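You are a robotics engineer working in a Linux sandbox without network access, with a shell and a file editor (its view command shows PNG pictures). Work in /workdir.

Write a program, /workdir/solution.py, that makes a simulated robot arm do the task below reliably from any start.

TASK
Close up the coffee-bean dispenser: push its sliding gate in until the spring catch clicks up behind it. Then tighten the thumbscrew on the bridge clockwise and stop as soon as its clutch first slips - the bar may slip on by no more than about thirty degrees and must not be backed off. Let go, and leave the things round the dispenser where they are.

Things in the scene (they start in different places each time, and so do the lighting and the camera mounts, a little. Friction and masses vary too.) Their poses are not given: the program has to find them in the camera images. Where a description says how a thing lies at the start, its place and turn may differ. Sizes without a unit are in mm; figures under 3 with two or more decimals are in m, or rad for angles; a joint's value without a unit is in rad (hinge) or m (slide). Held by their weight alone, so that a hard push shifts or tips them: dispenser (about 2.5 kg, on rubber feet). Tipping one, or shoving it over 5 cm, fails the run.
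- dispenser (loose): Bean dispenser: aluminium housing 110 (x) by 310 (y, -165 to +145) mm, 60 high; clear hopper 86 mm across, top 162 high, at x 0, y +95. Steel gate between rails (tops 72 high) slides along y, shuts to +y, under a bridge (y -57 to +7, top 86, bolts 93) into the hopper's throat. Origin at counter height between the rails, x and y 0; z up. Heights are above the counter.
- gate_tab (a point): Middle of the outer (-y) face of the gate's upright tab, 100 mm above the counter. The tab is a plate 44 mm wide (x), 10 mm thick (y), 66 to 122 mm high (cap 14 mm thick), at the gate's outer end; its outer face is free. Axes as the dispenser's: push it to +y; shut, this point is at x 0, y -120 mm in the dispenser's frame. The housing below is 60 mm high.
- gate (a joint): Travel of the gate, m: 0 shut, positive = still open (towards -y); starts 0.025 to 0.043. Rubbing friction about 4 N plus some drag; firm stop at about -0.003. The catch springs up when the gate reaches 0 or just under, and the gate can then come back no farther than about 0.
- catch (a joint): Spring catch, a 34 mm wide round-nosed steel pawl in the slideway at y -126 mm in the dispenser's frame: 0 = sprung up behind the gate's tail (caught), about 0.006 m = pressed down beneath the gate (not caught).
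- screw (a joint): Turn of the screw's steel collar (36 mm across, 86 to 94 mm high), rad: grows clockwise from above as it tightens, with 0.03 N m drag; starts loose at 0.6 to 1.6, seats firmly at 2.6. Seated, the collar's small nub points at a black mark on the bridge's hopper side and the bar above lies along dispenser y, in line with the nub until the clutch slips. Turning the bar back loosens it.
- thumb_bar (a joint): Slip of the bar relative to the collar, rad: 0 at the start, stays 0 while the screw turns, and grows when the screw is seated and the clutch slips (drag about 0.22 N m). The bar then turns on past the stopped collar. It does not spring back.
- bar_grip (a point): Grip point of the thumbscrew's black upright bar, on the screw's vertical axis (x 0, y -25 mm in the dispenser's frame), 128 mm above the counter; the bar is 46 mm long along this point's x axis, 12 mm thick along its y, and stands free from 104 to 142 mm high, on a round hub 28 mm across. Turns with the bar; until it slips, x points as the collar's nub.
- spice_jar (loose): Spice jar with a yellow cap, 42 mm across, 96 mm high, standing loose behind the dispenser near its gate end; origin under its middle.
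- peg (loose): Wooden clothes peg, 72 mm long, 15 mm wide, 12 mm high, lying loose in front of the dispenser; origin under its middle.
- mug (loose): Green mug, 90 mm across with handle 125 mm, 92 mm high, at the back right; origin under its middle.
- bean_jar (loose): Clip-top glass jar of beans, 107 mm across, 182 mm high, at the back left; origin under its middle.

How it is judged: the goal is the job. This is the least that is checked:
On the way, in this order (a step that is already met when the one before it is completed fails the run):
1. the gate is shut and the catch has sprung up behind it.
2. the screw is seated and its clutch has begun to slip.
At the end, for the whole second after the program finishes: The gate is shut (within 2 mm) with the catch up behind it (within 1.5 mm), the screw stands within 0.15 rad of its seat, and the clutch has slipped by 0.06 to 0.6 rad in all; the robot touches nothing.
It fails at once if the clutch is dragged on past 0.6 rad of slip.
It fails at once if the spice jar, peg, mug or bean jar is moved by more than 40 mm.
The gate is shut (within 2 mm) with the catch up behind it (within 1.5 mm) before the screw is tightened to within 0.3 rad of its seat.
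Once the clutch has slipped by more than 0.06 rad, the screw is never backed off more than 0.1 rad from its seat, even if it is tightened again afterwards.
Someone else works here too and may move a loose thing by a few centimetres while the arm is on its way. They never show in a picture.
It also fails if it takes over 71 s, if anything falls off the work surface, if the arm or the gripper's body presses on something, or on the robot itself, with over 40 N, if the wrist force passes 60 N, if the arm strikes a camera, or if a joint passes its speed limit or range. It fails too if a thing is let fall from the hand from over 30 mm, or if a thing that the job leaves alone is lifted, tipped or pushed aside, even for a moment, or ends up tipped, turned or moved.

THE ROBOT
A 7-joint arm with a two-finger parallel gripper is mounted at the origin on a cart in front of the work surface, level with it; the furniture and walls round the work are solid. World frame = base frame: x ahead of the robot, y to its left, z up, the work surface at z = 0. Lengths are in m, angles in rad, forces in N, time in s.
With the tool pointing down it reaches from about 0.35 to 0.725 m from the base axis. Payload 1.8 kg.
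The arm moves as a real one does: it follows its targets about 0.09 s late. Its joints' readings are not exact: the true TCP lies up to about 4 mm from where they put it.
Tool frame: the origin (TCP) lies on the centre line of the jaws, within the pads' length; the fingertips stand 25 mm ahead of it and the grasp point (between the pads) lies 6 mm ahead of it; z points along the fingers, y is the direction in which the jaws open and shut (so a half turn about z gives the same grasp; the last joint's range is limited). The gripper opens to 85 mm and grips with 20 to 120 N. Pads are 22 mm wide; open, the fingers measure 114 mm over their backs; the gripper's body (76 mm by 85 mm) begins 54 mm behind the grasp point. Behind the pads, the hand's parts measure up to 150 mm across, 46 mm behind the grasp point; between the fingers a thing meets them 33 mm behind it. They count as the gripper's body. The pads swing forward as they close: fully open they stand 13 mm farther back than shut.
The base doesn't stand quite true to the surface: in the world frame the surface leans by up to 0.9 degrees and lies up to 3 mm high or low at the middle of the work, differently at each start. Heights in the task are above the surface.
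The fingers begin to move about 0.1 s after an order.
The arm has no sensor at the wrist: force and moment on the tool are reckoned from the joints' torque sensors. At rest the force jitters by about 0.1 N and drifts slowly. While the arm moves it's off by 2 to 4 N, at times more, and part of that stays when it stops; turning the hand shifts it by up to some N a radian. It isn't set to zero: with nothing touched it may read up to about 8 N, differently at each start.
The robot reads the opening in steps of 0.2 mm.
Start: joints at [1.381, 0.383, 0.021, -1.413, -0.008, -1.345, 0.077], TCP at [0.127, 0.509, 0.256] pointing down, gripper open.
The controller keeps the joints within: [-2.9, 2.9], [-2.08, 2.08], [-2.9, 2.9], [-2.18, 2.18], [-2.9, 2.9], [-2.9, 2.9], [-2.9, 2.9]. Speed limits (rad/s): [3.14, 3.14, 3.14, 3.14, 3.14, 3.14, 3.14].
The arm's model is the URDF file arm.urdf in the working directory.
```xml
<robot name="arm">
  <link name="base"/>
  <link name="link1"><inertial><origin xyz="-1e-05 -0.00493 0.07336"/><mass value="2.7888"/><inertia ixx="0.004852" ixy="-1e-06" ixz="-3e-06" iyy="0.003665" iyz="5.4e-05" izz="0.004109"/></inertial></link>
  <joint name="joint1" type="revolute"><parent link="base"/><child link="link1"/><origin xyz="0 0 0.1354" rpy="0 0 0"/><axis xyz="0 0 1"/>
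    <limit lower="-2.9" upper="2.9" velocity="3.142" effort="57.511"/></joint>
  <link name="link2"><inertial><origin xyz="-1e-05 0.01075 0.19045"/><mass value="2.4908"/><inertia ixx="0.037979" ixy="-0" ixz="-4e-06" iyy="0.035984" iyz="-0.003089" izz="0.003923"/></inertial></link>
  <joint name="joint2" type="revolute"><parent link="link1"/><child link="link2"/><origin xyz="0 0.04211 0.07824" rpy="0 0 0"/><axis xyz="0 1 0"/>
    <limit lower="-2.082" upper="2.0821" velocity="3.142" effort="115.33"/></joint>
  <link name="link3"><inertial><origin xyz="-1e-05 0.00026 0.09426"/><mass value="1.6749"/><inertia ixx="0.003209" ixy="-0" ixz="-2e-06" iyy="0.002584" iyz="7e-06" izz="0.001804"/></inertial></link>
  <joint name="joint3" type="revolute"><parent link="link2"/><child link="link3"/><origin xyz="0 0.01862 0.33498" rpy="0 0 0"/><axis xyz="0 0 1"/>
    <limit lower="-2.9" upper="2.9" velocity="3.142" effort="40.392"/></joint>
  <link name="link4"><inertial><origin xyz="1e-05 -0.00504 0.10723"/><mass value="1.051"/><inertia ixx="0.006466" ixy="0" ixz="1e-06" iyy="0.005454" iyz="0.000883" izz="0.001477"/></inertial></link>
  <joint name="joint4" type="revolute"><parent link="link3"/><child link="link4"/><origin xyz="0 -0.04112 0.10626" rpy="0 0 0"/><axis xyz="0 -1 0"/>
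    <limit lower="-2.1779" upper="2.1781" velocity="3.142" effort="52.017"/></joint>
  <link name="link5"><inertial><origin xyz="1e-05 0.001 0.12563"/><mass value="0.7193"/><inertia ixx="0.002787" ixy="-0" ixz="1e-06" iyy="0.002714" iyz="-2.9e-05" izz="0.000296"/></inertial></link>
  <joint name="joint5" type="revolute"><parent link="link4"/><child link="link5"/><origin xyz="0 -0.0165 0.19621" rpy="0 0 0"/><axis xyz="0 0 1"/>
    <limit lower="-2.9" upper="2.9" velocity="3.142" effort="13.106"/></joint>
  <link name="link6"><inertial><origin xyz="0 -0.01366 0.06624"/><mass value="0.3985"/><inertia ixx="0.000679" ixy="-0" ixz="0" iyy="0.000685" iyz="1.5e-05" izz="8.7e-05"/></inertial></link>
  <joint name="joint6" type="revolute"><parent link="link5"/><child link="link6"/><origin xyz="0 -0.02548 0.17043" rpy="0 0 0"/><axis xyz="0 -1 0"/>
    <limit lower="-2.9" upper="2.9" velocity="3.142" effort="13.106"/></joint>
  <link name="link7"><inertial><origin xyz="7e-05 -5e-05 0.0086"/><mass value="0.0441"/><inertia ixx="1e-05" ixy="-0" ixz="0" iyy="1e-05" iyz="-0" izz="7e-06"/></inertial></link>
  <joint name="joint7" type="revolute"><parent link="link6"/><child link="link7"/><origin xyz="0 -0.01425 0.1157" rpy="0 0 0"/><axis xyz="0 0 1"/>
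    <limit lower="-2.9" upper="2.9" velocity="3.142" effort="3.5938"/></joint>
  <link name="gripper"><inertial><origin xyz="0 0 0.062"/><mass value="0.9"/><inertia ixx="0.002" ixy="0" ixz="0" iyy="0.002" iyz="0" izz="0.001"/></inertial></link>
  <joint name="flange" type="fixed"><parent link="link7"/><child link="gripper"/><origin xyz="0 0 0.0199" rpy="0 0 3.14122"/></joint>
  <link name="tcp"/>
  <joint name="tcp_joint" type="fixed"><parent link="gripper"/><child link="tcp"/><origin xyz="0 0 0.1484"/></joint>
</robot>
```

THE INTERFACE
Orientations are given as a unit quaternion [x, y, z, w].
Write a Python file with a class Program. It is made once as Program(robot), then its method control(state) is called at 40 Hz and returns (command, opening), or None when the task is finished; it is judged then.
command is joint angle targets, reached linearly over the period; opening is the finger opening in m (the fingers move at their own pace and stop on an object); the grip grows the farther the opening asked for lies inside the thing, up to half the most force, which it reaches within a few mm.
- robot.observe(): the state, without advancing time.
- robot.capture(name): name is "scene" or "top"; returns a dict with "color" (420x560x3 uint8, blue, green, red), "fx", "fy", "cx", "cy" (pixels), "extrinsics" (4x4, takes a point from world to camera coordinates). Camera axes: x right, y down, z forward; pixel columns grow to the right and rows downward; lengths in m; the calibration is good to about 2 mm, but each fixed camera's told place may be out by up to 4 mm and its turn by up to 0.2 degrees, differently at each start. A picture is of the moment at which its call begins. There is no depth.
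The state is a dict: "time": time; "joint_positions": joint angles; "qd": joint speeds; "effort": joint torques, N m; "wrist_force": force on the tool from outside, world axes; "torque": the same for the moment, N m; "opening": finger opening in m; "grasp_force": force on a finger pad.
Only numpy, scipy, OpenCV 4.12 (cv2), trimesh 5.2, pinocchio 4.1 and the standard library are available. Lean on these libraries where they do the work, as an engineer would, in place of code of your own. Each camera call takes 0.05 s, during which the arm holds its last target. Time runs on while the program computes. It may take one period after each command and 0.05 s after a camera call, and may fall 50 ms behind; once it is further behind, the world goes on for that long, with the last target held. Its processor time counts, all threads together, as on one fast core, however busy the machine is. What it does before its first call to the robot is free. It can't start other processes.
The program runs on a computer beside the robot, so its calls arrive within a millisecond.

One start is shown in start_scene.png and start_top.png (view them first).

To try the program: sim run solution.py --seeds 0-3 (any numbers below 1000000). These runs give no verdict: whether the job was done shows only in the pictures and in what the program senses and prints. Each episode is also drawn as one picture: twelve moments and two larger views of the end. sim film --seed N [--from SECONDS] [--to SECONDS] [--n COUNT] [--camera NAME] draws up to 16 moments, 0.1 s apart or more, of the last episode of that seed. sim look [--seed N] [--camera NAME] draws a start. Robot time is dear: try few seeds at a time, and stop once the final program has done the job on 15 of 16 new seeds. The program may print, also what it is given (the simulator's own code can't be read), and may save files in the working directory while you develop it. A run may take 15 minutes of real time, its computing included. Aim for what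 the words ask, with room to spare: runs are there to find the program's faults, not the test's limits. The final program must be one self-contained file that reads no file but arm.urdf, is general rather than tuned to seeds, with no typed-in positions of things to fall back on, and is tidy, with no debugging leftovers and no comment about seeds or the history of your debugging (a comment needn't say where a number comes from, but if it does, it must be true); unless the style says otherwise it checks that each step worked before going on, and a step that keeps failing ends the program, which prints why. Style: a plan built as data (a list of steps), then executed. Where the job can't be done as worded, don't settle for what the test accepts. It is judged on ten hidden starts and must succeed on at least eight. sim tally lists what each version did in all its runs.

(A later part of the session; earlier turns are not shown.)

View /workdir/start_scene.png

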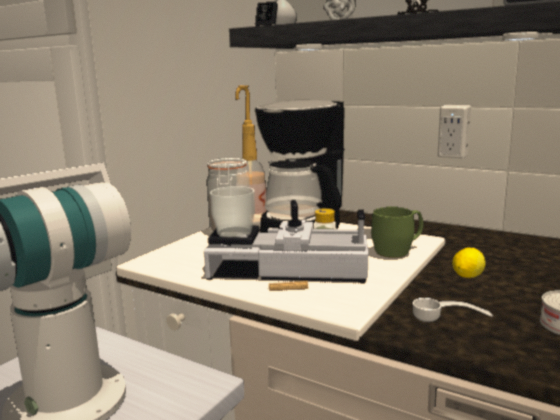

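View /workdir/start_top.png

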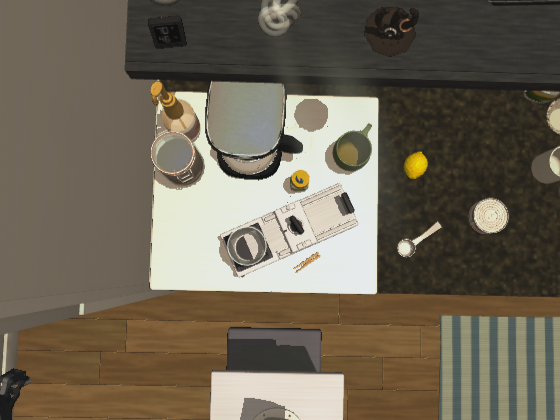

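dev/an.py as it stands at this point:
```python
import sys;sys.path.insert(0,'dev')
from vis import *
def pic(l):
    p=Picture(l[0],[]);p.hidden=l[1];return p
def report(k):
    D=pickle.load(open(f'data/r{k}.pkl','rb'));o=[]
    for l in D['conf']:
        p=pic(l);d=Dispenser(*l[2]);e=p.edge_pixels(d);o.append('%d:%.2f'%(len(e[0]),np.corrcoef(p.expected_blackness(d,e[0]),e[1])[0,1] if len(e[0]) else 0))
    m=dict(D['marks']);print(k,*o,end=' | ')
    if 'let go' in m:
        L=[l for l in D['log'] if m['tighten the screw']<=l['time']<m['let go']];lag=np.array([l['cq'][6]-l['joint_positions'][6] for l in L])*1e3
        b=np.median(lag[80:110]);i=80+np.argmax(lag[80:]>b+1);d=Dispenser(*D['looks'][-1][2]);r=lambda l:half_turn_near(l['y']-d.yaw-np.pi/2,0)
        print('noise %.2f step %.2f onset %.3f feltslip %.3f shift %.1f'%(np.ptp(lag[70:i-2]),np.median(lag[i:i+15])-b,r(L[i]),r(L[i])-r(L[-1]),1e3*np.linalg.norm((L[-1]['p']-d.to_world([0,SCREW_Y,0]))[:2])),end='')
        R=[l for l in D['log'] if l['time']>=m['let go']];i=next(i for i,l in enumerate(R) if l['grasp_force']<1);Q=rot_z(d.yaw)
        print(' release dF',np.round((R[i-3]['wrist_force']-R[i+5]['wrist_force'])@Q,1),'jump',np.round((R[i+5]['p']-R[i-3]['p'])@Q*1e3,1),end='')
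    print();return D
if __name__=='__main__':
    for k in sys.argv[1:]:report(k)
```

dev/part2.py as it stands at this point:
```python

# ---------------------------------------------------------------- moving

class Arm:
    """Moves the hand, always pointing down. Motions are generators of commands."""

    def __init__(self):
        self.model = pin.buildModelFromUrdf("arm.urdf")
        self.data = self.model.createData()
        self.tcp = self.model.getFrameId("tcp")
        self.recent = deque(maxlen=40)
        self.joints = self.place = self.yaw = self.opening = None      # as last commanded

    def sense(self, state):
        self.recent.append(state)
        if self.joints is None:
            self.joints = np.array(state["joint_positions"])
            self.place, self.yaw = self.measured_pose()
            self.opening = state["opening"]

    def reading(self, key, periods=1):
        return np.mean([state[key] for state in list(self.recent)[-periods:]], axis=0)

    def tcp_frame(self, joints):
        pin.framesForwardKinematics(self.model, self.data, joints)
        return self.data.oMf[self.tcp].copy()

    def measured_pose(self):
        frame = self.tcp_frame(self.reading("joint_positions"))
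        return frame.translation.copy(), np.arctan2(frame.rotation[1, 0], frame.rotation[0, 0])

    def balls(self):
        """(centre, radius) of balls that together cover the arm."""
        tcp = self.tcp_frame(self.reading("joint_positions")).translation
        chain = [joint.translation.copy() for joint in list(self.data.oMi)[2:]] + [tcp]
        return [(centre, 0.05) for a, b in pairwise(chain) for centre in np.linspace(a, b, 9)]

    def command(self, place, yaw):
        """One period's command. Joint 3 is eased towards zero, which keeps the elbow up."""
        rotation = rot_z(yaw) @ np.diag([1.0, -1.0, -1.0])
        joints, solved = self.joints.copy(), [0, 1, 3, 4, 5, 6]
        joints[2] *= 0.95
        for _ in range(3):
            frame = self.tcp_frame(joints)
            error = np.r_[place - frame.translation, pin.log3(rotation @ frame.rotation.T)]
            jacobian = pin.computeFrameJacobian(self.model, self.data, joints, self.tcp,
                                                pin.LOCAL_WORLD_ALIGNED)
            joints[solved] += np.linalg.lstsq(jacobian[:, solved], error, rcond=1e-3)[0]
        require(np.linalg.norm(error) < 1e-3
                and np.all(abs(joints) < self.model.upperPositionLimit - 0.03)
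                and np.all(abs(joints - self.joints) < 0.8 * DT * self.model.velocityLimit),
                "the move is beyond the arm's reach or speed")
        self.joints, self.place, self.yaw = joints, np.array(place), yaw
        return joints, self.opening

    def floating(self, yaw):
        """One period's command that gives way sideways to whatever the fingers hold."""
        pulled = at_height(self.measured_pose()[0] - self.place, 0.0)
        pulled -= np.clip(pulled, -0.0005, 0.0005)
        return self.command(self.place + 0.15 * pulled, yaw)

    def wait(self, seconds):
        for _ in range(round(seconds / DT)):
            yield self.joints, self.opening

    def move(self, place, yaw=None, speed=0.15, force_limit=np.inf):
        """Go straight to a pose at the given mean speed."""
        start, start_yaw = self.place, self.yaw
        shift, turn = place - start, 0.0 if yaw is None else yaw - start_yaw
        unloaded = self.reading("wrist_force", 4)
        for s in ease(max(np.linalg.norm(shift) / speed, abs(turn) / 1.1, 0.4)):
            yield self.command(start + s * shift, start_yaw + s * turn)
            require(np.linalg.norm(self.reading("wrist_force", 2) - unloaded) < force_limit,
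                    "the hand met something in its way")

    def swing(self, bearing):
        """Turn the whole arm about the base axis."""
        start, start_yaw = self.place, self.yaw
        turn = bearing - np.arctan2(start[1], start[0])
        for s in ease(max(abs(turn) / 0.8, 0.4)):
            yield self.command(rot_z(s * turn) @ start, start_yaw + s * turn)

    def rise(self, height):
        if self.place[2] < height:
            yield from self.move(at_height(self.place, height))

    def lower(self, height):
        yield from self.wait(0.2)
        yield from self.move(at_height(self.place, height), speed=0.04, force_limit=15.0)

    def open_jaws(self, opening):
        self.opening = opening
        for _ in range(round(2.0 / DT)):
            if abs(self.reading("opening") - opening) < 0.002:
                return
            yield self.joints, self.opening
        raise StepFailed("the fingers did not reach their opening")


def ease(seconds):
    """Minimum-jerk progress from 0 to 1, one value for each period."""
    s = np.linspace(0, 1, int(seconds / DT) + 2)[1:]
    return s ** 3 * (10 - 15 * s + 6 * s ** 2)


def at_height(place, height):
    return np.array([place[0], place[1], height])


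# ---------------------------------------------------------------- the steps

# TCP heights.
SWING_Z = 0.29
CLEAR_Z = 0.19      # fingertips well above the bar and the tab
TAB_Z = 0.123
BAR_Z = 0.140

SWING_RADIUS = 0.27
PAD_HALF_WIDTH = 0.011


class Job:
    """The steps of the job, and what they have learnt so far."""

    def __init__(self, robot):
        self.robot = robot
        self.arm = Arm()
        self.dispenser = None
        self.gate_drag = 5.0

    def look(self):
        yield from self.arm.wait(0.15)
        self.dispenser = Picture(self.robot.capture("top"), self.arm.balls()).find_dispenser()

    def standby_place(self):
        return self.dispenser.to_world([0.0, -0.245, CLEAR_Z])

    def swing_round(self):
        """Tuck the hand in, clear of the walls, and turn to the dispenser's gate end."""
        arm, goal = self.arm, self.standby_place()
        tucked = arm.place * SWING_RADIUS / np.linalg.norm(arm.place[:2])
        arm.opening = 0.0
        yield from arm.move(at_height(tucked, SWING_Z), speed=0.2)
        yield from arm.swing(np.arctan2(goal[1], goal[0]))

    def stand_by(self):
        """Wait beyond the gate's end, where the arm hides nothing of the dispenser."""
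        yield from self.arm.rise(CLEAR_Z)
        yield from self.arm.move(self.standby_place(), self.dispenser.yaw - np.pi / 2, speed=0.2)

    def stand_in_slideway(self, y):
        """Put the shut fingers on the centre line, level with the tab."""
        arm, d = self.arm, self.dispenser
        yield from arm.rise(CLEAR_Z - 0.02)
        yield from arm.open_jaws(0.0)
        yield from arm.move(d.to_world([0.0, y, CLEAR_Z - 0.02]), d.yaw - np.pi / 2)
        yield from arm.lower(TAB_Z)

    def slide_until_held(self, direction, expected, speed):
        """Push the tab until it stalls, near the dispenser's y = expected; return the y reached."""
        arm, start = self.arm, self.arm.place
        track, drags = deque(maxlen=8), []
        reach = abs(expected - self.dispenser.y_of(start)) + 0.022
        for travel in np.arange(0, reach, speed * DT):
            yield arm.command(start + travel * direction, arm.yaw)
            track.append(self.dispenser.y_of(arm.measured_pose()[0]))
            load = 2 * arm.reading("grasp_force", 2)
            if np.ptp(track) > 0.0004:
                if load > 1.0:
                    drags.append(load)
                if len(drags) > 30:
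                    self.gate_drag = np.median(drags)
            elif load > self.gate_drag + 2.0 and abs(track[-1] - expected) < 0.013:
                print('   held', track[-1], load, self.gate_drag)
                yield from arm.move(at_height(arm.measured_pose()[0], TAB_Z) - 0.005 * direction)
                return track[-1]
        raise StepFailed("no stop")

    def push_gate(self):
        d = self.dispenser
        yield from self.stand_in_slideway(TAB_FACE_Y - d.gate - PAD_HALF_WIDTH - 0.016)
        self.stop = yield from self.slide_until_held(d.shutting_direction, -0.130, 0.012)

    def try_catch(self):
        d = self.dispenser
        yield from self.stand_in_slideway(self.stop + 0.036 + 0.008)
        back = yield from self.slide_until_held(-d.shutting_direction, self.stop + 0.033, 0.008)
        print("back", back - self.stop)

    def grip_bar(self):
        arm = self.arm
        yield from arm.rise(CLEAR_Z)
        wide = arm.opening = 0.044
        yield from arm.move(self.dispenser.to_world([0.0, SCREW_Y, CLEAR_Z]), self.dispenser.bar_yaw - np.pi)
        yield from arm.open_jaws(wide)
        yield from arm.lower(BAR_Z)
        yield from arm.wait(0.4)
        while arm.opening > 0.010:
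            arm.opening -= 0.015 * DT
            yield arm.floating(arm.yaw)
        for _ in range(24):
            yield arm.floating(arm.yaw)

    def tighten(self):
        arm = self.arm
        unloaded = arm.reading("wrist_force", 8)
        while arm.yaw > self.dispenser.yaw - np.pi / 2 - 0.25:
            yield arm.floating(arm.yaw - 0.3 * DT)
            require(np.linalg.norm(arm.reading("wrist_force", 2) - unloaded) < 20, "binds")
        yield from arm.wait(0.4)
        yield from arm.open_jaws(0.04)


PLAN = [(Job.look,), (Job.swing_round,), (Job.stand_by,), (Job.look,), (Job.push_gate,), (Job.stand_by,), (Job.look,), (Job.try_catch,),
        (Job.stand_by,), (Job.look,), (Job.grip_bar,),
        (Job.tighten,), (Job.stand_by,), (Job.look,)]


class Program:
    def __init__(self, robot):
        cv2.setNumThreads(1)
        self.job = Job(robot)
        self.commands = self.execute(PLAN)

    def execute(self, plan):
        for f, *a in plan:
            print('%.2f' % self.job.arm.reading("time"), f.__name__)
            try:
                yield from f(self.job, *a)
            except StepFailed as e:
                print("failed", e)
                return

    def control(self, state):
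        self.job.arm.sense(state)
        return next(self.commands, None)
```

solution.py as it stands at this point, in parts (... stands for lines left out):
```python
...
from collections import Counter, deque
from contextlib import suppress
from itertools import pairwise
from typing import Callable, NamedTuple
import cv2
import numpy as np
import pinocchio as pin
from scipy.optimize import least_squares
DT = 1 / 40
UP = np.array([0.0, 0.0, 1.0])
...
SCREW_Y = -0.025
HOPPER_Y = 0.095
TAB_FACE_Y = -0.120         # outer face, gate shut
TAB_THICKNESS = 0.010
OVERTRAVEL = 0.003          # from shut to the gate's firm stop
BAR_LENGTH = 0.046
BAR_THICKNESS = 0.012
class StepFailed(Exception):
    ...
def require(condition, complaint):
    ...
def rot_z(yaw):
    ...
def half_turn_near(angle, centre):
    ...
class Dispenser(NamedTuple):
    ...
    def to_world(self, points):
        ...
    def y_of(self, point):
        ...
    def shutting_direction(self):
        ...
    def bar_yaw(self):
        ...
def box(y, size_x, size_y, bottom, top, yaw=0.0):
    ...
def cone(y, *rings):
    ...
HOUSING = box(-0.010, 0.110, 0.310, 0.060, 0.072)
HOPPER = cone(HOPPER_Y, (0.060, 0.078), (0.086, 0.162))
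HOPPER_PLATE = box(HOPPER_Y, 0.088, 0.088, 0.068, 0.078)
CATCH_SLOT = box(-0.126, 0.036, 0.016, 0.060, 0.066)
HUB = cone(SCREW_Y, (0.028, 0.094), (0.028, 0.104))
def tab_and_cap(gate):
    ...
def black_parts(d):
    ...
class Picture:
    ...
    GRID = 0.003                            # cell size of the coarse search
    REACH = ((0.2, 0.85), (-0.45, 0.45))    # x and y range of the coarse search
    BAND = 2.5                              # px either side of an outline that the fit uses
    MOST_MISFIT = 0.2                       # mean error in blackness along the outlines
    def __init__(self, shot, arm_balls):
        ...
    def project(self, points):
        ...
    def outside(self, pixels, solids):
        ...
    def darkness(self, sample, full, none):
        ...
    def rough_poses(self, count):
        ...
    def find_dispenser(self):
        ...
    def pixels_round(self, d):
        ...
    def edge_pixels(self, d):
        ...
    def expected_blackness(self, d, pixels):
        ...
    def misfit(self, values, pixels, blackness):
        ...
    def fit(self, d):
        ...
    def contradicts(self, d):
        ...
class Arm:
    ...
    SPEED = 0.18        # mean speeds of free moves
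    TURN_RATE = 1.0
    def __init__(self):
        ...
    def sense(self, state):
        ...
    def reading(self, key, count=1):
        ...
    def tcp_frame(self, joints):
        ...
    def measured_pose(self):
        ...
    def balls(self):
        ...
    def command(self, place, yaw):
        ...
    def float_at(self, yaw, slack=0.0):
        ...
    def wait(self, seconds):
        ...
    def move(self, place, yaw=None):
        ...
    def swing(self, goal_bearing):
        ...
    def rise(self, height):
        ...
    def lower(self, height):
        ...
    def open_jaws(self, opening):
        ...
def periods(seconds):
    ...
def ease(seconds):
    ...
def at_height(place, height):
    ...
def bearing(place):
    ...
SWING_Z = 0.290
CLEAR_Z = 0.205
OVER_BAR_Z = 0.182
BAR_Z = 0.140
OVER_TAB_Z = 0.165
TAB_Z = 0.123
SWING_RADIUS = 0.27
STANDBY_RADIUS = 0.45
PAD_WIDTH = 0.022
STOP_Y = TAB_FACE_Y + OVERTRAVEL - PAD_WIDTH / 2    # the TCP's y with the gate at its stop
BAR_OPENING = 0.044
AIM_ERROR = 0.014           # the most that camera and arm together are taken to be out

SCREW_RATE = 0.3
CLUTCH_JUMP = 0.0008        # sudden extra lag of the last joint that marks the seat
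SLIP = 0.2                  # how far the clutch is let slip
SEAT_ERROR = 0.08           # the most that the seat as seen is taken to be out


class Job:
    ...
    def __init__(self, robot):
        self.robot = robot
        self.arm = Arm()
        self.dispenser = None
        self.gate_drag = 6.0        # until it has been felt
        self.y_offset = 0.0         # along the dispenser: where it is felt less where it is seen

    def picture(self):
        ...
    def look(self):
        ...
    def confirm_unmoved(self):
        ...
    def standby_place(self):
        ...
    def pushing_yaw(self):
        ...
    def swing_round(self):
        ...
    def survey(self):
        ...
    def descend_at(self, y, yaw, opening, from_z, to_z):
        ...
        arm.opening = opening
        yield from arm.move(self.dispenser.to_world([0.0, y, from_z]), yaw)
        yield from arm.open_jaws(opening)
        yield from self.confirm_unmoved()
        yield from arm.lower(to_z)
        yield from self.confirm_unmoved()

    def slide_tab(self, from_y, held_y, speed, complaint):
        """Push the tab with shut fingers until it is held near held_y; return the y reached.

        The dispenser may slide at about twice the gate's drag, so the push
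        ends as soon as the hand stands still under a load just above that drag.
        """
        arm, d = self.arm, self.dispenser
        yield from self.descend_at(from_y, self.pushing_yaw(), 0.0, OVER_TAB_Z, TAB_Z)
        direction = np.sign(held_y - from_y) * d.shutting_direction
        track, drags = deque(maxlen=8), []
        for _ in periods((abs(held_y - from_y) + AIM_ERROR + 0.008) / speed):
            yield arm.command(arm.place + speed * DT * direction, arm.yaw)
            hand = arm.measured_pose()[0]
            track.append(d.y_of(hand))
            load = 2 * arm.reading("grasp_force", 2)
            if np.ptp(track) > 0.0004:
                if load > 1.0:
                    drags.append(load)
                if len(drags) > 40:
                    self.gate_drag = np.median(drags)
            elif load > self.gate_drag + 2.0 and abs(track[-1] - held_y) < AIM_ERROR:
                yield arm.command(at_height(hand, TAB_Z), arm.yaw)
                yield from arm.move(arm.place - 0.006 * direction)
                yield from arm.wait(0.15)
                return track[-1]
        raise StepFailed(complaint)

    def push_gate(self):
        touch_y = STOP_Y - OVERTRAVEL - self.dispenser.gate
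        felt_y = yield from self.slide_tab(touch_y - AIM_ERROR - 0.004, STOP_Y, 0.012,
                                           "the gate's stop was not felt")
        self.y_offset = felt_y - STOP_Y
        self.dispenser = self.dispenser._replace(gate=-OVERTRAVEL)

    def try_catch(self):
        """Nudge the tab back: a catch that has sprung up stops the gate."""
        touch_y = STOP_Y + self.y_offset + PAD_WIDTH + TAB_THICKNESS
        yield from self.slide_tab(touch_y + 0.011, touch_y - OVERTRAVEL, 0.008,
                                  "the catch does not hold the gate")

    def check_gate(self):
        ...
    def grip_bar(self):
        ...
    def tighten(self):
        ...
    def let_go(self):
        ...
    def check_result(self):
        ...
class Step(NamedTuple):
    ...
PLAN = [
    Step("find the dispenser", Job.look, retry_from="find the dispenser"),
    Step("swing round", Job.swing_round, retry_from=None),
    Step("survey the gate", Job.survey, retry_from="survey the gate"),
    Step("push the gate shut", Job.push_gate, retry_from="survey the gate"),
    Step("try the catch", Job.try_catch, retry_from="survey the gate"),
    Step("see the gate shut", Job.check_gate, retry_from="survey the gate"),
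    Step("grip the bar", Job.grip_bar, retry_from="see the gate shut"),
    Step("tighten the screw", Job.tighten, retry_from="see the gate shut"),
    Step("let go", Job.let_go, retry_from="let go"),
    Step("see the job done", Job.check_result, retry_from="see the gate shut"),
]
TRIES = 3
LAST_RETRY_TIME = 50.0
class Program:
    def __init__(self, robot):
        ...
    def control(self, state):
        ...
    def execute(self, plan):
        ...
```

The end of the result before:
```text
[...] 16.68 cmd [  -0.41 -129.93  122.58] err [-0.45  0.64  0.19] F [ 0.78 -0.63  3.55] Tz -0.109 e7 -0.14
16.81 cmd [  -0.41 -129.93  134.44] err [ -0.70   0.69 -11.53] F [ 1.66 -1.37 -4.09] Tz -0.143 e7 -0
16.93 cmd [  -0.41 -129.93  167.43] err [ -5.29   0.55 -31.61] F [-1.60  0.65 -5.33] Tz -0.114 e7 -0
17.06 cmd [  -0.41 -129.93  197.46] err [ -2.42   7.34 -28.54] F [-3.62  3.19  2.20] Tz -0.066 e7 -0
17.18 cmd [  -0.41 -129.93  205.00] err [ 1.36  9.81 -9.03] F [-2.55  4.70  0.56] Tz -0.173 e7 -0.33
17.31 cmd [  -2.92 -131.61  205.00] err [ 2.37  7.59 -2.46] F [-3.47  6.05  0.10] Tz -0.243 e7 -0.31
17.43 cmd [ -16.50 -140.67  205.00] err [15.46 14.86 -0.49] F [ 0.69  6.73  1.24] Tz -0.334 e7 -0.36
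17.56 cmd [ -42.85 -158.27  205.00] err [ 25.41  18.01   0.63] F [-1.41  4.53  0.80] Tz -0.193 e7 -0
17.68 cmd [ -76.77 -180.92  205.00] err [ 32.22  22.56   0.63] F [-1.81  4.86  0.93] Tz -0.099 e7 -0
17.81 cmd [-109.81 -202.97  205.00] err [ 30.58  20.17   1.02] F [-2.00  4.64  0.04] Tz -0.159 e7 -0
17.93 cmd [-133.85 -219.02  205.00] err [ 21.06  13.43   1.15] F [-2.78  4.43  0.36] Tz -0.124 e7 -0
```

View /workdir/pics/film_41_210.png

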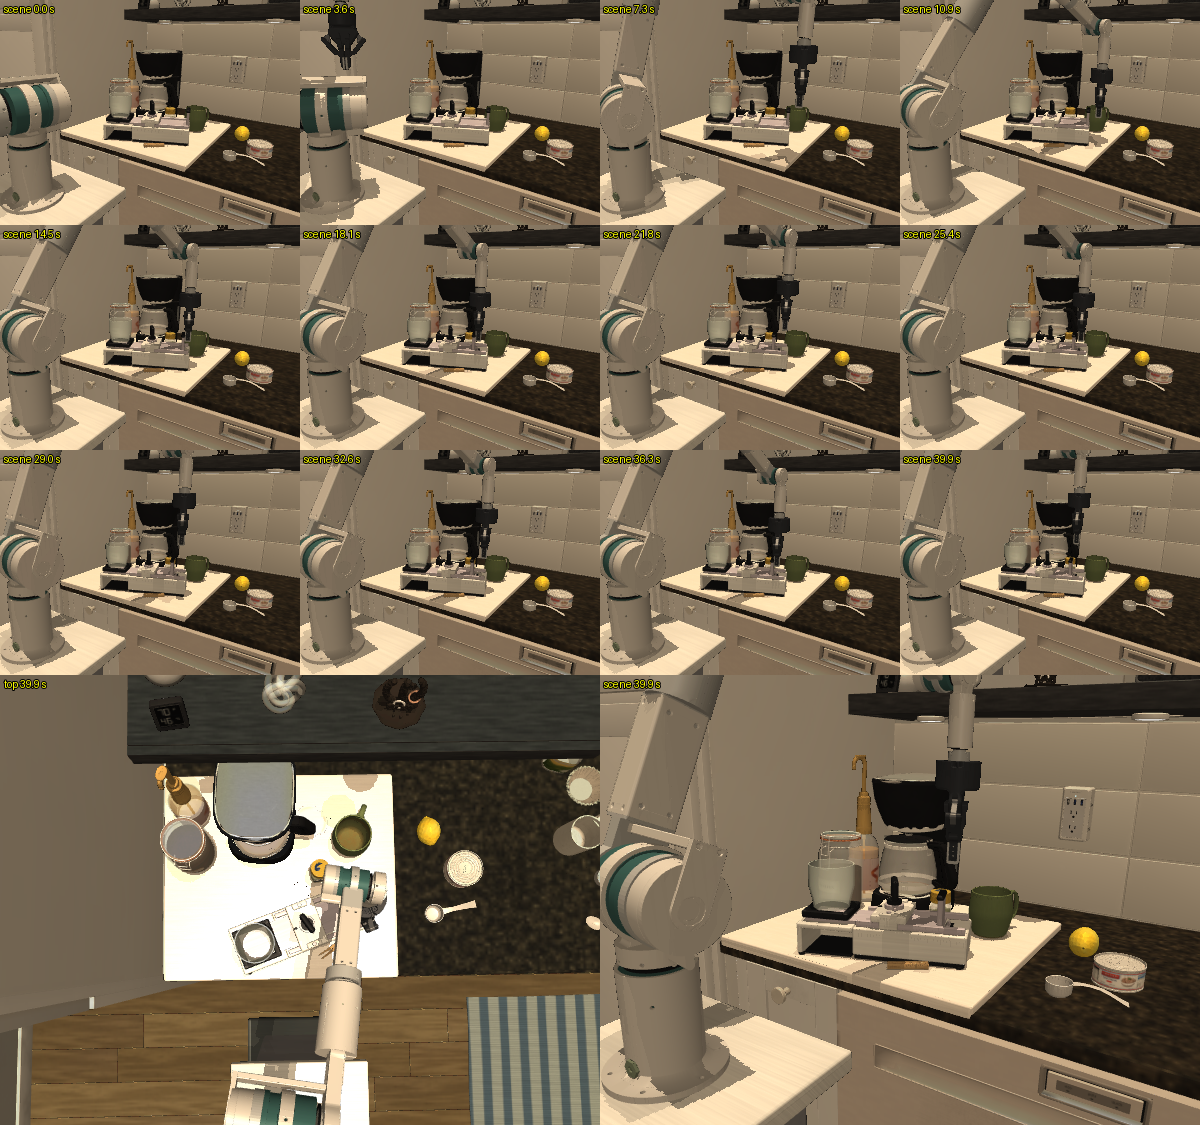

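```bash
cd /workdir; python3 - <<'E'
import sys;sys.path.insert(0,'dev')
from an import *
for k in '592789 969710 729645 286978 730217 800927 228903 698448'.split():
    D=pickle.load(open(f'data/r{k}.pkl','rb'));M=D['marks']+[('end',99)];d=Dispenser(*D['looks'][1][2]);n=0
    for (a,t0),(_,t1) in zip(M,M[1:]):
        if a[:4] not in('push','try '):continue
        L=[l for l in D['log'] if t0<=l['time']<t1 and l['cp'][2]<.124]
        if not L:continue
        s=1 if a[0]=='p' else -1
        e=np.argmax([s*d.y_of(l['cp']) for l in L]);L=[l for l in L[:e+5] if l['grasp_force']>.1 and d.y_of(l['p'])>-.145]
        n+=1
        if n>(3 if k in('592789','969710') else 2):continue
        print(k,a,' '.join('%.1f:%.1f'%(-d.y_of(l['p'])*1e3,2*l['grasp_force']) for l in L[::2]));print()
E
```

```text
592789 push the gate shut 144.9:5.0 144.3:5.0 143.7:5.0 143.1:5.0 142.5:5.0 141.9:5.0 141.3:5.0 140.7:5.0 140.2:5.0 139.6:5.0 139.0:5.0 138.4:5.0 137.8:5.0 137.2:5.0 136.6:5.0 136.0:5.0 135.4:5.0 134.8:4.9 134.3:5.0 133.7:5.0 133.1:5.0 132.5:5.0 131.9:5.0 131.3:5.0 130.7:5.0 130.1:5.0 129.5:4.9 128.7:4.3 127.1:2.6 125.4:2.7 125.4:3.9 125.1:4.2 124.3:4.1 123.6:4.1 123.1:4.1 122.6:4.1 122.5:5.0 122.5:5.7 122.4:6.3 122.4:6.9 122.1:6.8 121.7:6.6 121.4:6.6 121.1:6.7 120.7:6.7 120.4:6.5 120.0:6.6 119.7:6.6 119.4:6.5 119.1:6.4 118.8:6.5 118.4:6.5 118.1:6.4 117.8:6.7 117.5:6.8 117.2:6.9 116.8:7.0 116.4:7.0

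592789 push the gate shut 116.8:0.4 116.7:0.8 116.7:1.5 116.6:2.2 116.6:3.1 116.5:3.7 116.5:4.1 116.5:4.4 116.4:5.0 116.4:5.7 116.4:6.3 116.3:6.7 116.0:6.7 115.5:6.4 115.2:6.4 114.9:6.6 114.6:6.5 114.3:6.4 114.1:6.5 113.8:6.5 113.4:6.4 113.1:6.3 112.9:6.5 112.6:6.5 112.2:6.6 111.9:6.8 111.6:6.9 111.2:7.0

592789 push the gate shut 111.4:0.6 111.3:1.3 111.3:2.0 111.2:2.9 111.2:3.4 111.2:3.9 111.1:4.6 111.1:5.2 111.0:5.9 111.0:6.5 110.9:6.7 110.5:6.4 110.0:6.1 109.9:6.5 109.7:6.5 109.3:6.2 109.0:6.2 108.9:6.5 108.5:6.4 108.2:6.2 107.9:6.2 107.7:6.7 107.4:6.8 107.0:6.8 106.7:7.0 106.4:7.1 106.0:7.2 105.6:7.2

969710 push the gate shut 145.0:4.9 144.4:4.9 143.8:4.9 143.2:4.9 142.6:4.9 142.0:4.9 141.4:4.9 140.8:4.9 140.2:4.9 139.6:4.9 139.1:4.9 138.5:4.9 137.9:4.9 137.3:4.9 136.7:4.9 136.1:4.9 135.5:4.9 134.7:4.4 133.0:2.6 131.5:3.0 131.5:4.0 130.8:4.2 129.8:4.1 128.8:4.1 128.5:4.9 128.5:5.1 128.4:5.3 128.4:6.1 128.4:6.4 128.4:6.6 128.2:6.7 127.8:6.5 127.5:6.4 127.3:6.9 127.1:7.1 126.8:7.2 126.5:7.4 126.2:7.6 125.9:7.7 125.5:7.9 125.2:8.0 124.8:8.1 124.5:8.2 124.1:8.3 123.7:8.4 123.3:8.5 122.9:8.6 122.4:8.7 122.0:8.7 121.5:8.7 121.1:8.8 120.7:8.8 120.2:8.9 119.7:8.9 119.2:8.9 118.7:9.0 118.3:8.9

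969710 push the gate shut 118.4:0.4 118.4:0.8 118.4:1.2 118.4:1.0 118.4:0.8 118.4:1.5 118.3:2.4 118.3:2.7 118.2:3.6 118.2:4.7 118.1:5.2 118.1:5.1 118.1:5.7 118.1:6.2 118.1:6.1 118.1:6.2 118.0:6.9 117.7:6.9 117.5:5.6

969710 try the catch 

729645 push the gate shut 144.8:4.9 144.2:4.9 143.6:4.9 143.0:4.9 142.4:4.9 141.8:4.9 141.2:4.8 140.2:4.0 137.9:3.5 137.3:3.4 137.2:4.1 136.3:4.2 135.2:4.1 134.5:3.8 134.4:5.4 134.4:5.4 134.4:5.4 134.4:5.5 134.4:5.6 134.3:5.8 134.3:5.9 134.3:5.9 134.3:6.4 134.2:7.0 134.1:7.0 133.7:7.0

729645 try the catch 

286978 push the gate shut 144.4:5.0 143.1:4.9 141.9:4.9 140.7:4.9 139.7:4.9 138.7:4.9 137.8:4.8 137.0:4.8 136.3:4.8 135.6:4.8 135.0:4.8 134.4:4.8 133.9:4.8 133.3:4.8 132.7:4.8 132.1:4.8 131.5:4.7 130.1:3.7 127.1:3.7 126.7:3.7 126.6:3.7 126.6:4.0 126.4:4.1 125.9:4.1 125.3:4.1 124.7:4.1 124.7:4.5 124.7:4.9 124.6:5.3 124.6:5.7 124.6:5.9 124.6:6.2 124.5:6.5 124.5:6.8 124.5:7.1 124.5:7.4

286978 try the catch 124.8:2.1 124.8:1.8

730217 push the gate shut 144.7:4.8 144.1:4.8 143.5:4.8 142.9:4.8 142.3:4.8 141.7:4.8 141.1:4.8 140.5:4.8 139.9:4.8 139.3:4.8 138.7:4.8 138.1:4.8 137.5:4.7 136.9:4.7 136.3:4.8 135.6:4.5 133.8:3.1 131.2:3.8 131.1:3.5 131.1:3.9 131.0:4.0 130.8:4.1 130.2:4.1 129.6:4.1 129.1:4.1 129.0:4.5 129.0:5.0 129.0:5.4 128.9:5.7 128.9:6.1 128.9:6.4 128.9:6.8 128.8:7.1 128.9:6.8

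730217 try the catch 129.3:1.8 129.2:1.8

800927 push the gate shut 145.0:4.8 144.4:4.8 143.8:4.8 143.2:4.8 142.6:4.8 141.9:4.8 141.3:4.8 140.7:4.8 140.1:4.8 139.5:4.8 138.9:4.8 138.3:4.8 137.7:4.8 137.1:4.8 136.5:4.8 135.9:4.8 135.2:4.6 133.8:3.4 131.3:3.7 131.2:3.7 131.0:4.2 130.2:4.2 129.3:4.1 128.5:5.2 128.5:4.7 128.5:5.3 128.5:5.7 128.4:6.2 128.4:6.6 128.4:7.0 128.4:7.5

800927 try the catch 128.7:1.5 128.7:2.2

228903 push the gate shut 144.7:4.9 144.1:4.9 143.4:4.9 142.8:4.9 142.2:4.9 141.6:4.9 141.0:4.9 140.4:4.8 139.8:4.8 139.2:4.9 138.6:4.9 138.0:4.9 137.4:4.9 136.8:4.9 136.2:4.9 135.6:4.9 135.0:4.9 134.4:4.9 133.7:4.6 132.2:3.3 129.7:3.7 129.7:3.2 129.6:3.9 129.6:3.9 129.4:4.1 128.8:4.1 128.2:4.1 127.7:4.1 127.2:4.1 127.1:4.6 127.1:5.1 127.1:5.4 127.0:5.8 127.0:6.1 127.0:6.5 127.0:6.8 127.0:7.2 126.9:7.5

228903 try the catch 127.3:1.8 127.3:1.7

698448 push the gate shut 144.9:4.8 144.3:4.8 143.7:4.8 143.1:4.8 142.5:4.8 141.9:4.8 141.3:4.8 140.4:4.3 138.3:2.3 136.9:3.7 136.9:4.0 136.2:4.3 134.8:4.2 134.3:5.2 134.2:5.5 134.2:6.0 134.2:6.5 134.2:6.9 134.1:7.8

698448 try the catch 134.6:1.4 134.6:1.5
```

```bash
cd /workdir; python3 - <<'E'
s=open('solution.py').read()
a=s.index('    def slide_tab(');b=s.index('    def push_gate(')
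s=s[:a]+'''    def slide_tab(self, from_y, held_y, complaint):
        """Push the tab with shut fingers until it is held near held_y; return the y reached.

        The whole dispenser may slide under not much more than the gate's drag, so the
        push ends as soon as the load on the pads rises above that drag.
        """
        arm, d = self.arm, self.dispenser
        yield from self.descend_at(from_y, self.pushing_yaw(), 0.0, OVER_TAB_Z, TAB_Z)
        direction = np.sign(held_y - from_y) * d.shutting_direction
        track, drags = deque(maxlen=5), []
        for _ in periods((abs(held_y - from_y) + AIM_ERROR + 0.008) / PUSH_SPEED):
            yield arm.command(arm.place + PUSH_SPEED * DT * direction, arm.yaw)
            hand = arm.measured_pose()[0]
            track.append(d.y_of(hand))
            stalled = np.ptp(track) < 0.0003
            load = 2 * arm.reading("grasp_force", 2)
            if load > 1.0 and not stalled:
                drags.append(load)
            if len(drags) > 50:
                self.gate_drag = np.median(drags)
            held = load > self.gate_drag + (0.3 if stalled else 1.2)
            if held and abs(track[-1] - held_y) < AIM_ERROR:
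                yield arm.command(at_height(hand, TAB_Z), arm.yaw)
                yield from arm.move(arm.place - 0.006 * direction)
                yield from arm.wait(0.15)
                return track[-1]
        raise StepFailed(complaint)

'''+s[b:]
s=s.replace("STOP_Y, 0.012,","STOP_Y,").replace("touch_y - OVERTRAVEL, 0.008,","touch_y - OVERTRAVEL,").replace("self.gate_drag = 6.0","self.gate_drag = 5.0").replace("SCREW_RATE = 0.3","PUSH_SPEED = 0.009\nSCREW_RATE = 0.3")
open('solution.py','w').write(s)
import sys;sys.path.insert(0,'dev')
from an import *
for k in '592789 969710 729645 286978 730217 800927 228903 698448'.split():
    D=pickle.load(open(f'data/r{k}.pkl','rb'));M=D['marks']+[('end',99)];d=Dispenser(*D['looks'][1][2])
    for (a,t0),(_,t1) in zip(M,M[1:]):
        if a[:4] not in('push','try '):continue
        L=[l for l in D['log'] if t0+1<=l['time']<t1 and l['cp'][2]<.1226]
        if not L:continue
        y=np.array([d.y_of(l['p']) for l in L])*1e3;g=np.array([l['grasp_force'] for l in L]);f=g+np.roll(g,1)
        i=next(i for i in range(5,len(L)) if f[i]>4.9+(.3 if np.ptp(y[i-4:i+1])<.3 else 1.2));c=5+np.argmax(f[5:]>1)
        early=[f[j] for j in range(5,i) if 1<abs(y[j]-y[i])<20] or [0]
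        print(k,a[:4],'touch %.1f trigger %.1f at %.1f N, old end %.1f; most load before the last mm %.1f'%(y[c],y[i],f[i],y[-1],max(early)))
E
cat solution.py dev/log.py > try4.py; (sim run try4.py --seeds 210; sim run try4.py --seeds 208) | tee /tmp/o;python3 dev/an.py $(awk '/ log /{print $2}' /tmp/o)
```

```text
592789 push touch -168.0 trigger -122.5 at 5.5 N, old end -116.6; most load before the last mm 5.0
592789 push touch -116.7 trigger -116.4 at 5.2 N, old end -111.3; most load before the last mm 0.0
592789 push touch -111.3 trigger -111.1 at 5.4 N, old end -105.8; most load before the last mm 0.0
969710 push touch -157.4 trigger -128.4 at 5.2 N, old end -118.3; most load before the last mm 4.9
969710 push touch -118.4 trigger -118.1 at 5.2 N, old end -118.0; most load before the last mm 0.0
969710 try  touch -85.8 trigger -89.6 at 5.4 N, old end -89.7; most load before the last mm 4.2
729645 push touch -176.1 trigger -134.4 at 5.5 N, old end -133.7; most load before the last mm 4.9
729645 try  touch -102.0 trigger -105.8 at 5.5 N, old end -105.9; most load before the last mm 4.2
286978 push touch -152.8 trigger -124.6 at 5.2 N, old end -124.5; most load before the last mm 5.0
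286978 try  touch -92.8 trigger -96.6 at 5.2 N, old end -96.7; most load before the last mm 4.2
730217 push touch -169.8 trigger -129.0 at 5.3 N, old end -128.9; most load before the last mm 4.8
730217 try  touch -97.1 trigger -100.8 at 5.4 N, old end -100.9; most load before the last mm 4.2
800927 push touch -166.7 trigger -128.5 at 5.4 N, old end -128.3; most load before the last mm 4.8
800927 try  touch -96.6 trigger -100.4 at 5.2 N, old end -100.5; most load before the last mm 4.2
228903 push touch -166.5 trigger -127.1 at 5.3 N, old end -126.9; most load before the last mm 4.9
228903 try  touch -95.2 trigger -98.9 at 5.4 N, old end -99.0; most load before the last mm 4.2
698448 push touch -175.7 trigger -134.2 at 5.7 N, old end -134.2; most load before the last mm 4.8
698448 try  touch -102.4 trigger -106.2 at 5.5 N, old end -106.3; most load before the last mm 4.2
seed 210: ran (48.53 s, 3.8 s of it while the program computed)
  peaks (forces smoothed over 0.04 s; joint_speed as a share of its limit): {'wrist_N': 8.24, 'joint_speed': 0.59}
  printed:
    saw [0.4694, -0.0158, 0.4, 0.0412, 1.8488] mis 0.07
    saw [0.4694, -0.0158, 0.4001, 0.0412, 1.8488] mis 0.06
    held -0.1225 expected -0.1280 drag 5.0
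    held -0.0945 expected -0.0935 drag 5.0
    saw [0.4695, -0.0158, 0.3999, -0.0007, 1.8429] mis 0.06
    saw [0.4695, -0.0159, 0.4004, -0.0009, -0.1746] mis 0.06
    Done: the catch holds the gate, seen at -0.9 mm; the bar is seen 10 degrees past its seat.
    log 592789
seed 210 drawn, picture: /workdir/pics/film_44_210.png
1 run
seed 208: ran (43.73 s, 3.73 s of it while the program computed)
  peaks (forces smoothed over 0.04 s; joint_speed as a share of its limit): {'wrist_N': 7.96, 'joint_speed': 0.62}
  printed:
    saw [0.4603, -0.0409, 0.1962, 0.0243, 1.3445] mis 0.07
    saw [0.4603, -0.0409, 0.1962, 0.0243, 1.3442] mis 0.07
    held -0.1285 expected -0.1280 drag 5.0
    held -0.1004 expected -0.0995 drag 5.0
    saw [0.4603, -0.0408, 0.1968, -0.0004, 1.3416] mis 0.08
    saw [0.4603, -0.0408, 0.1967, -0.0004, -0.1886] mis 0.08
    Done: the catch holds the gate, seen at -0.4 mm; the bar is seen 11 degrees past its seat.
    log 969710
seed 208 drawn, picture: /workdir/pics/film_45_208.png
1 run
592789 745:0.95 745:0.95 383:0.95 359:0.95 165:0.96 194:0.97 | noise 0.11 step 1.34 onset -0.015 feltslip 0.191 shift 10.8 release dF [ 1.5 -3.1 -1.7] jump [-0.1  4.1 -0.8]
969710 732:0.95 732:0.95 440:0.94 440:0.94 217:0.89 248:0.89 | noise 0.06 step 1.56 onset -0.018 feltslip 0.205 shift 0.9 release dF [ 3.7 -0.4  5.4] jump [-2.3 -1.4 -0.9]
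```

```bash
cd /workdir; sim run solution.py --seeds 300-315 | grep -v printed: | sed 's/(forces smoothed.*limit)//' | tee /tmp/final | grep -v drawn
python3 - <<'E'
import cv2,numpy as np,re
o=[]
for f in re.findall(r'/workdir/pics/\S+png',open('/tmp/final').read()):
    im=cv2.imread(f);a=im[0:225,0:300];b=im[450:675,900:1200]
    t=cv2.resize(cv2.addWeighted(a,.5,b,-.5,128)[70:185,50:280],None,fx=1.7,fy=1.7);cv2.putText(t,f[-7:-4],(3,15),0,.5,(0,255,255));o.append(t)
cv2.imwrite('/tmp/e.png',np.vstack([np.hstack(o[i:i+4]) for i in range(0,16,4)]))
E
```

View /tmp/e.png

```text
seed 300: ran (44.12 s, 3.67 s of it while the program computed)
  peaks : {'wrist_N': 6.75, 'joint_speed': 0.59}
    Done: the catch holds the gate, seen at +1.5 mm; the bar is seen 11 degrees past its seat.
seed 301: ran (46.09 s, 3.69 s of it while the program computed)
  peaks : {'wrist_N': 7.98, 'joint_speed': 0.62}
    Done: the catch holds the gate, seen at +0.7 mm; the bar is seen 12 degrees past its seat.
seed 302: ran (46.17 s, 3.72 s of it while the program computed)
  peaks : {'wrist_N': 9.21, 'joint_speed': 0.59}
    Done: the catch holds the gate, seen at -0.3 mm; the bar is seen 11 degrees past its seat.
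seed 303: ran (45.37 s, 3.87 s of it while the program computed)
  peaks : {'wrist_N': 9.49, 'joint_speed': 0.61}
    Done: the catch holds the gate, seen at -1.4 mm; the bar is seen 12 degrees past its seat.
seed 304: ran (41.94 s, 3.69 s of it while the program computed)
  peaks : {'wrist_N': 7.24, 'joint_speed': 0.62}
    Done: the catch holds the gate, seen at +0.7 mm; the bar is seen 11 degrees past its seat.
seed 305: ran (45.93 s, 3.95 s of it while the program computed)
  peaks : {'wrist_N': 6.89, 'joint_speed': 0.62}
    Done: the catch holds the gate, seen at +0.8 mm; the bar is seen 10 degrees past its seat.
seed 306: ran (42.53 s, 3.56 s of it while the program computed)
  peaks : {'wrist_N': 7.37, 'joint_speed': 0.62}
    Done: the catch holds the gate, seen at -1.0 mm; the bar is seen 12 degrees past its seat.
seed 307: ran (44.28 s, 3.6 s of it while the program computed)
  peaks : {'wrist_N': 11.78, 'joint_speed': 0.62}
    Done: the catch holds the gate, seen at +0.4 mm; the bar is seen 11 degrees past its seat.
seed 308: ran (46.44 s, 3.57 s of it while the program computed)
  peaks : {'wrist_N': 6.05, 'joint_speed': 0.59}
    Done: the catch holds the gate, seen at -0.5 mm; the bar is seen 11 degrees past its seat.
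seed 309: ran (45.56 s, 3.63 s of it while the program computed)
  peaks : {'wrist_N': 9.97, 'joint_speed': 0.61}
    Done: the catch holds the gate, seen at -2.1 mm; the bar is seen 10 degrees past its seat.
seed 310: ran (46.79 s, 4.07 s of it while the program computed)
  peaks : {'wrist_N': 7.18, 'joint_speed': 0.61}
    Done: the catch holds the gate, seen at +1.1 mm; the bar is seen 12 degrees past its seat.
seed 311: ran (43.22 s, 3.87 s of it while the program computed)
  peaks : {'wrist_N': 9.92, 'joint_speed': 0.6}
    Done: the catch holds the gate, seen at +0.3 mm; the bar is seen 10 degrees past its seat.
seed 312: ran (46.83 s, 3.82 s of it while the program computed)
  peaks : {'wrist_N': 6.33, 'joint_speed': 0.62}
    Done: the catch holds the gate, seen at +0.2 mm; the bar is seen 11 degrees past its seat.
seed 313: ran (45.93 s, 3.71 s of it while the program computed)
  peaks : {'wrist_N': 8.84, 'joint_speed': 0.63}
    Done: the catch holds the gate, seen at -0.4 mm; the bar is seen 10 degrees past its seat.
seed 314: ran (43.14 s, 3.82 s of it while the program computed)
  peaks : {'wrist_N': 6.14, 'joint_speed': 0.62}
    Done: the catch holds the gate, seen at -1.3 mm; the bar is seen 11 degrees past its seat.
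seed 315: ran (45.43 s, 3.91 s of it while the program computed)
  peaks : {'wrist_N': 6.91, 'joint_speed': 0.61}
    Done: the catch holds the gate, seen at +0.9 mm; the bar is seen 11 degrees past its seat.
16 run
```

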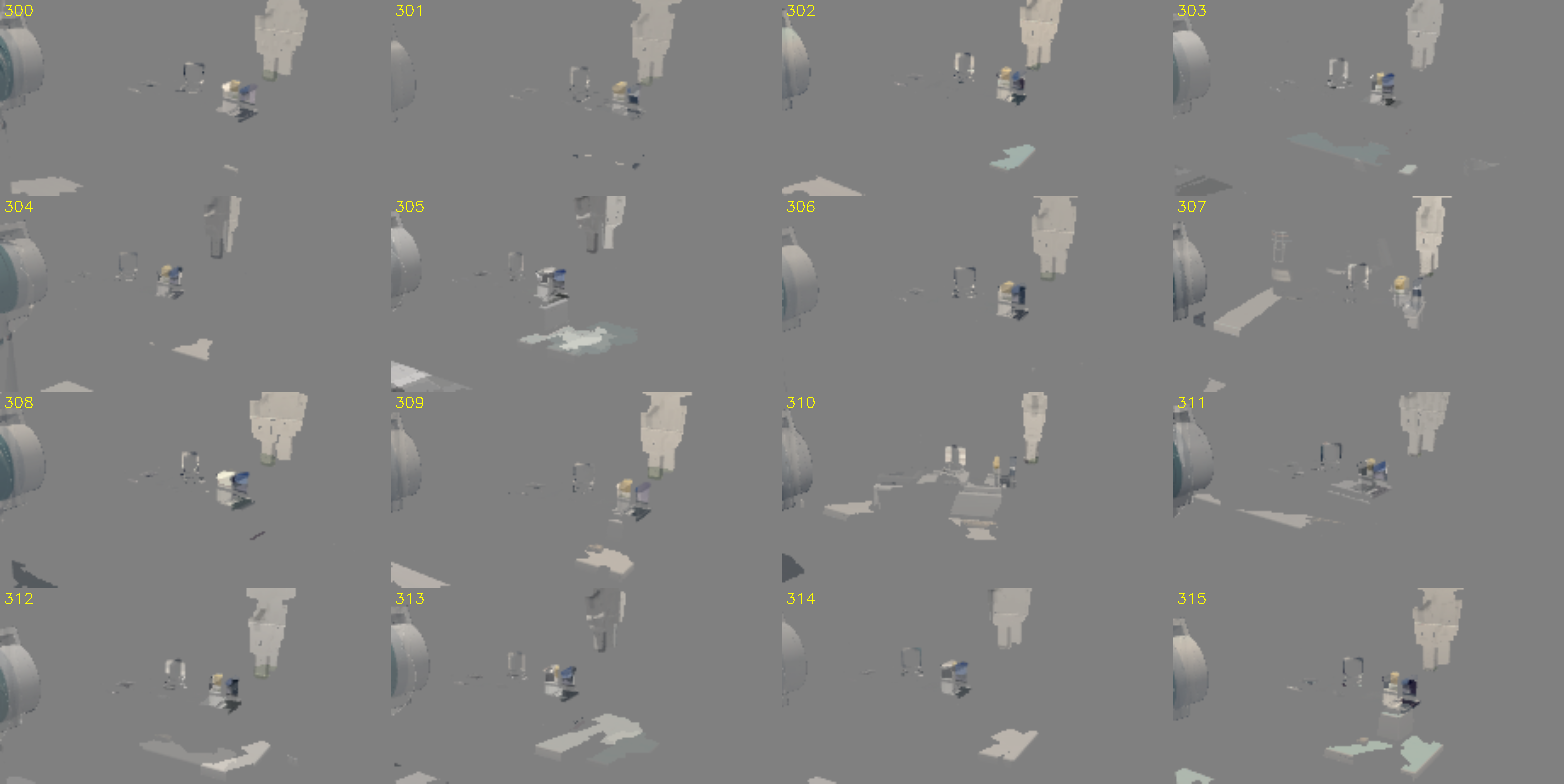

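```bash
cd /workdir; sim tally; rm -rf try?.py grab.py dev data __pycache__; ls; grep -nE "seed|dbg|pickle|open\(" solution.py; python3 -B -c "import solution"
```

```text
version 1, grab.py: 8 runs, on seeds 0-7; peak wrist force 1 N, highest fall 0 mm, largest shift of a thing to be left alone 0 mm
version 2, try1.py: 1 runs, on seeds 0; peak wrist force 12 N, highest fall 0 mm, largest shift of a thing to be left alone 0 mm
version 3, try1.py: 1 runs, on seeds 2; peak wrist force 4 N, highest fall 0 mm, largest shift of a thing to be left alone 0 mm
version 4, try1.py: 1 runs, on seeds 2; peak wrist force 11 N, highest fall 0 mm, largest shift of a thing to be left alone 0 mm
version 5, try2.py: 4 runs, on seeds 3-6; peak wrist force 9 N, highest fall 0 mm, largest shift of a thing to be left alone 0 mm
version 6, try3.py: 1 runs, on seeds 1; peak wrist force 10 N, highest fall 0 mm, largest shift of a thing to be left alone 0 mm
version 7, solution.py: 6 runs, on seeds 100-105; peak wrist force 15 N, highest fall 0 mm, largest shift of a thing to be left alone 0 mm
version 8, try4.py: 1 runs, on seeds 105; peak wrist force 15 N, highest fall 0 mm, largest shift of a thing to be left alone 0 mm
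version 9, try4.py: 4 runs, on seeds 4,105,208,210; peak wrist force 11 N, highest fall 0 mm, largest shift of a thing to be left alone 2 mm
version 10, solution.py: 16 runs, on seeds 200-215; peak wrist force 11 N, highest fall 0 mm, largest shift of a thing to be left alone 2 mm
version 11, try4.py: 2 runs, on seeds 208,210; peak wrist force 8 N, highest fall 0 mm, largest shift of a thing to be left alone 0 mm
version 12, solution.py as it stands: 16 runs, on seeds 300-315; peak wrist force 12 N, highest fall 0 mm, largest shift of a thing to be left alone 0 mm
arm.urdf
pics
solution.py
start_scene.png
start_top.png
```

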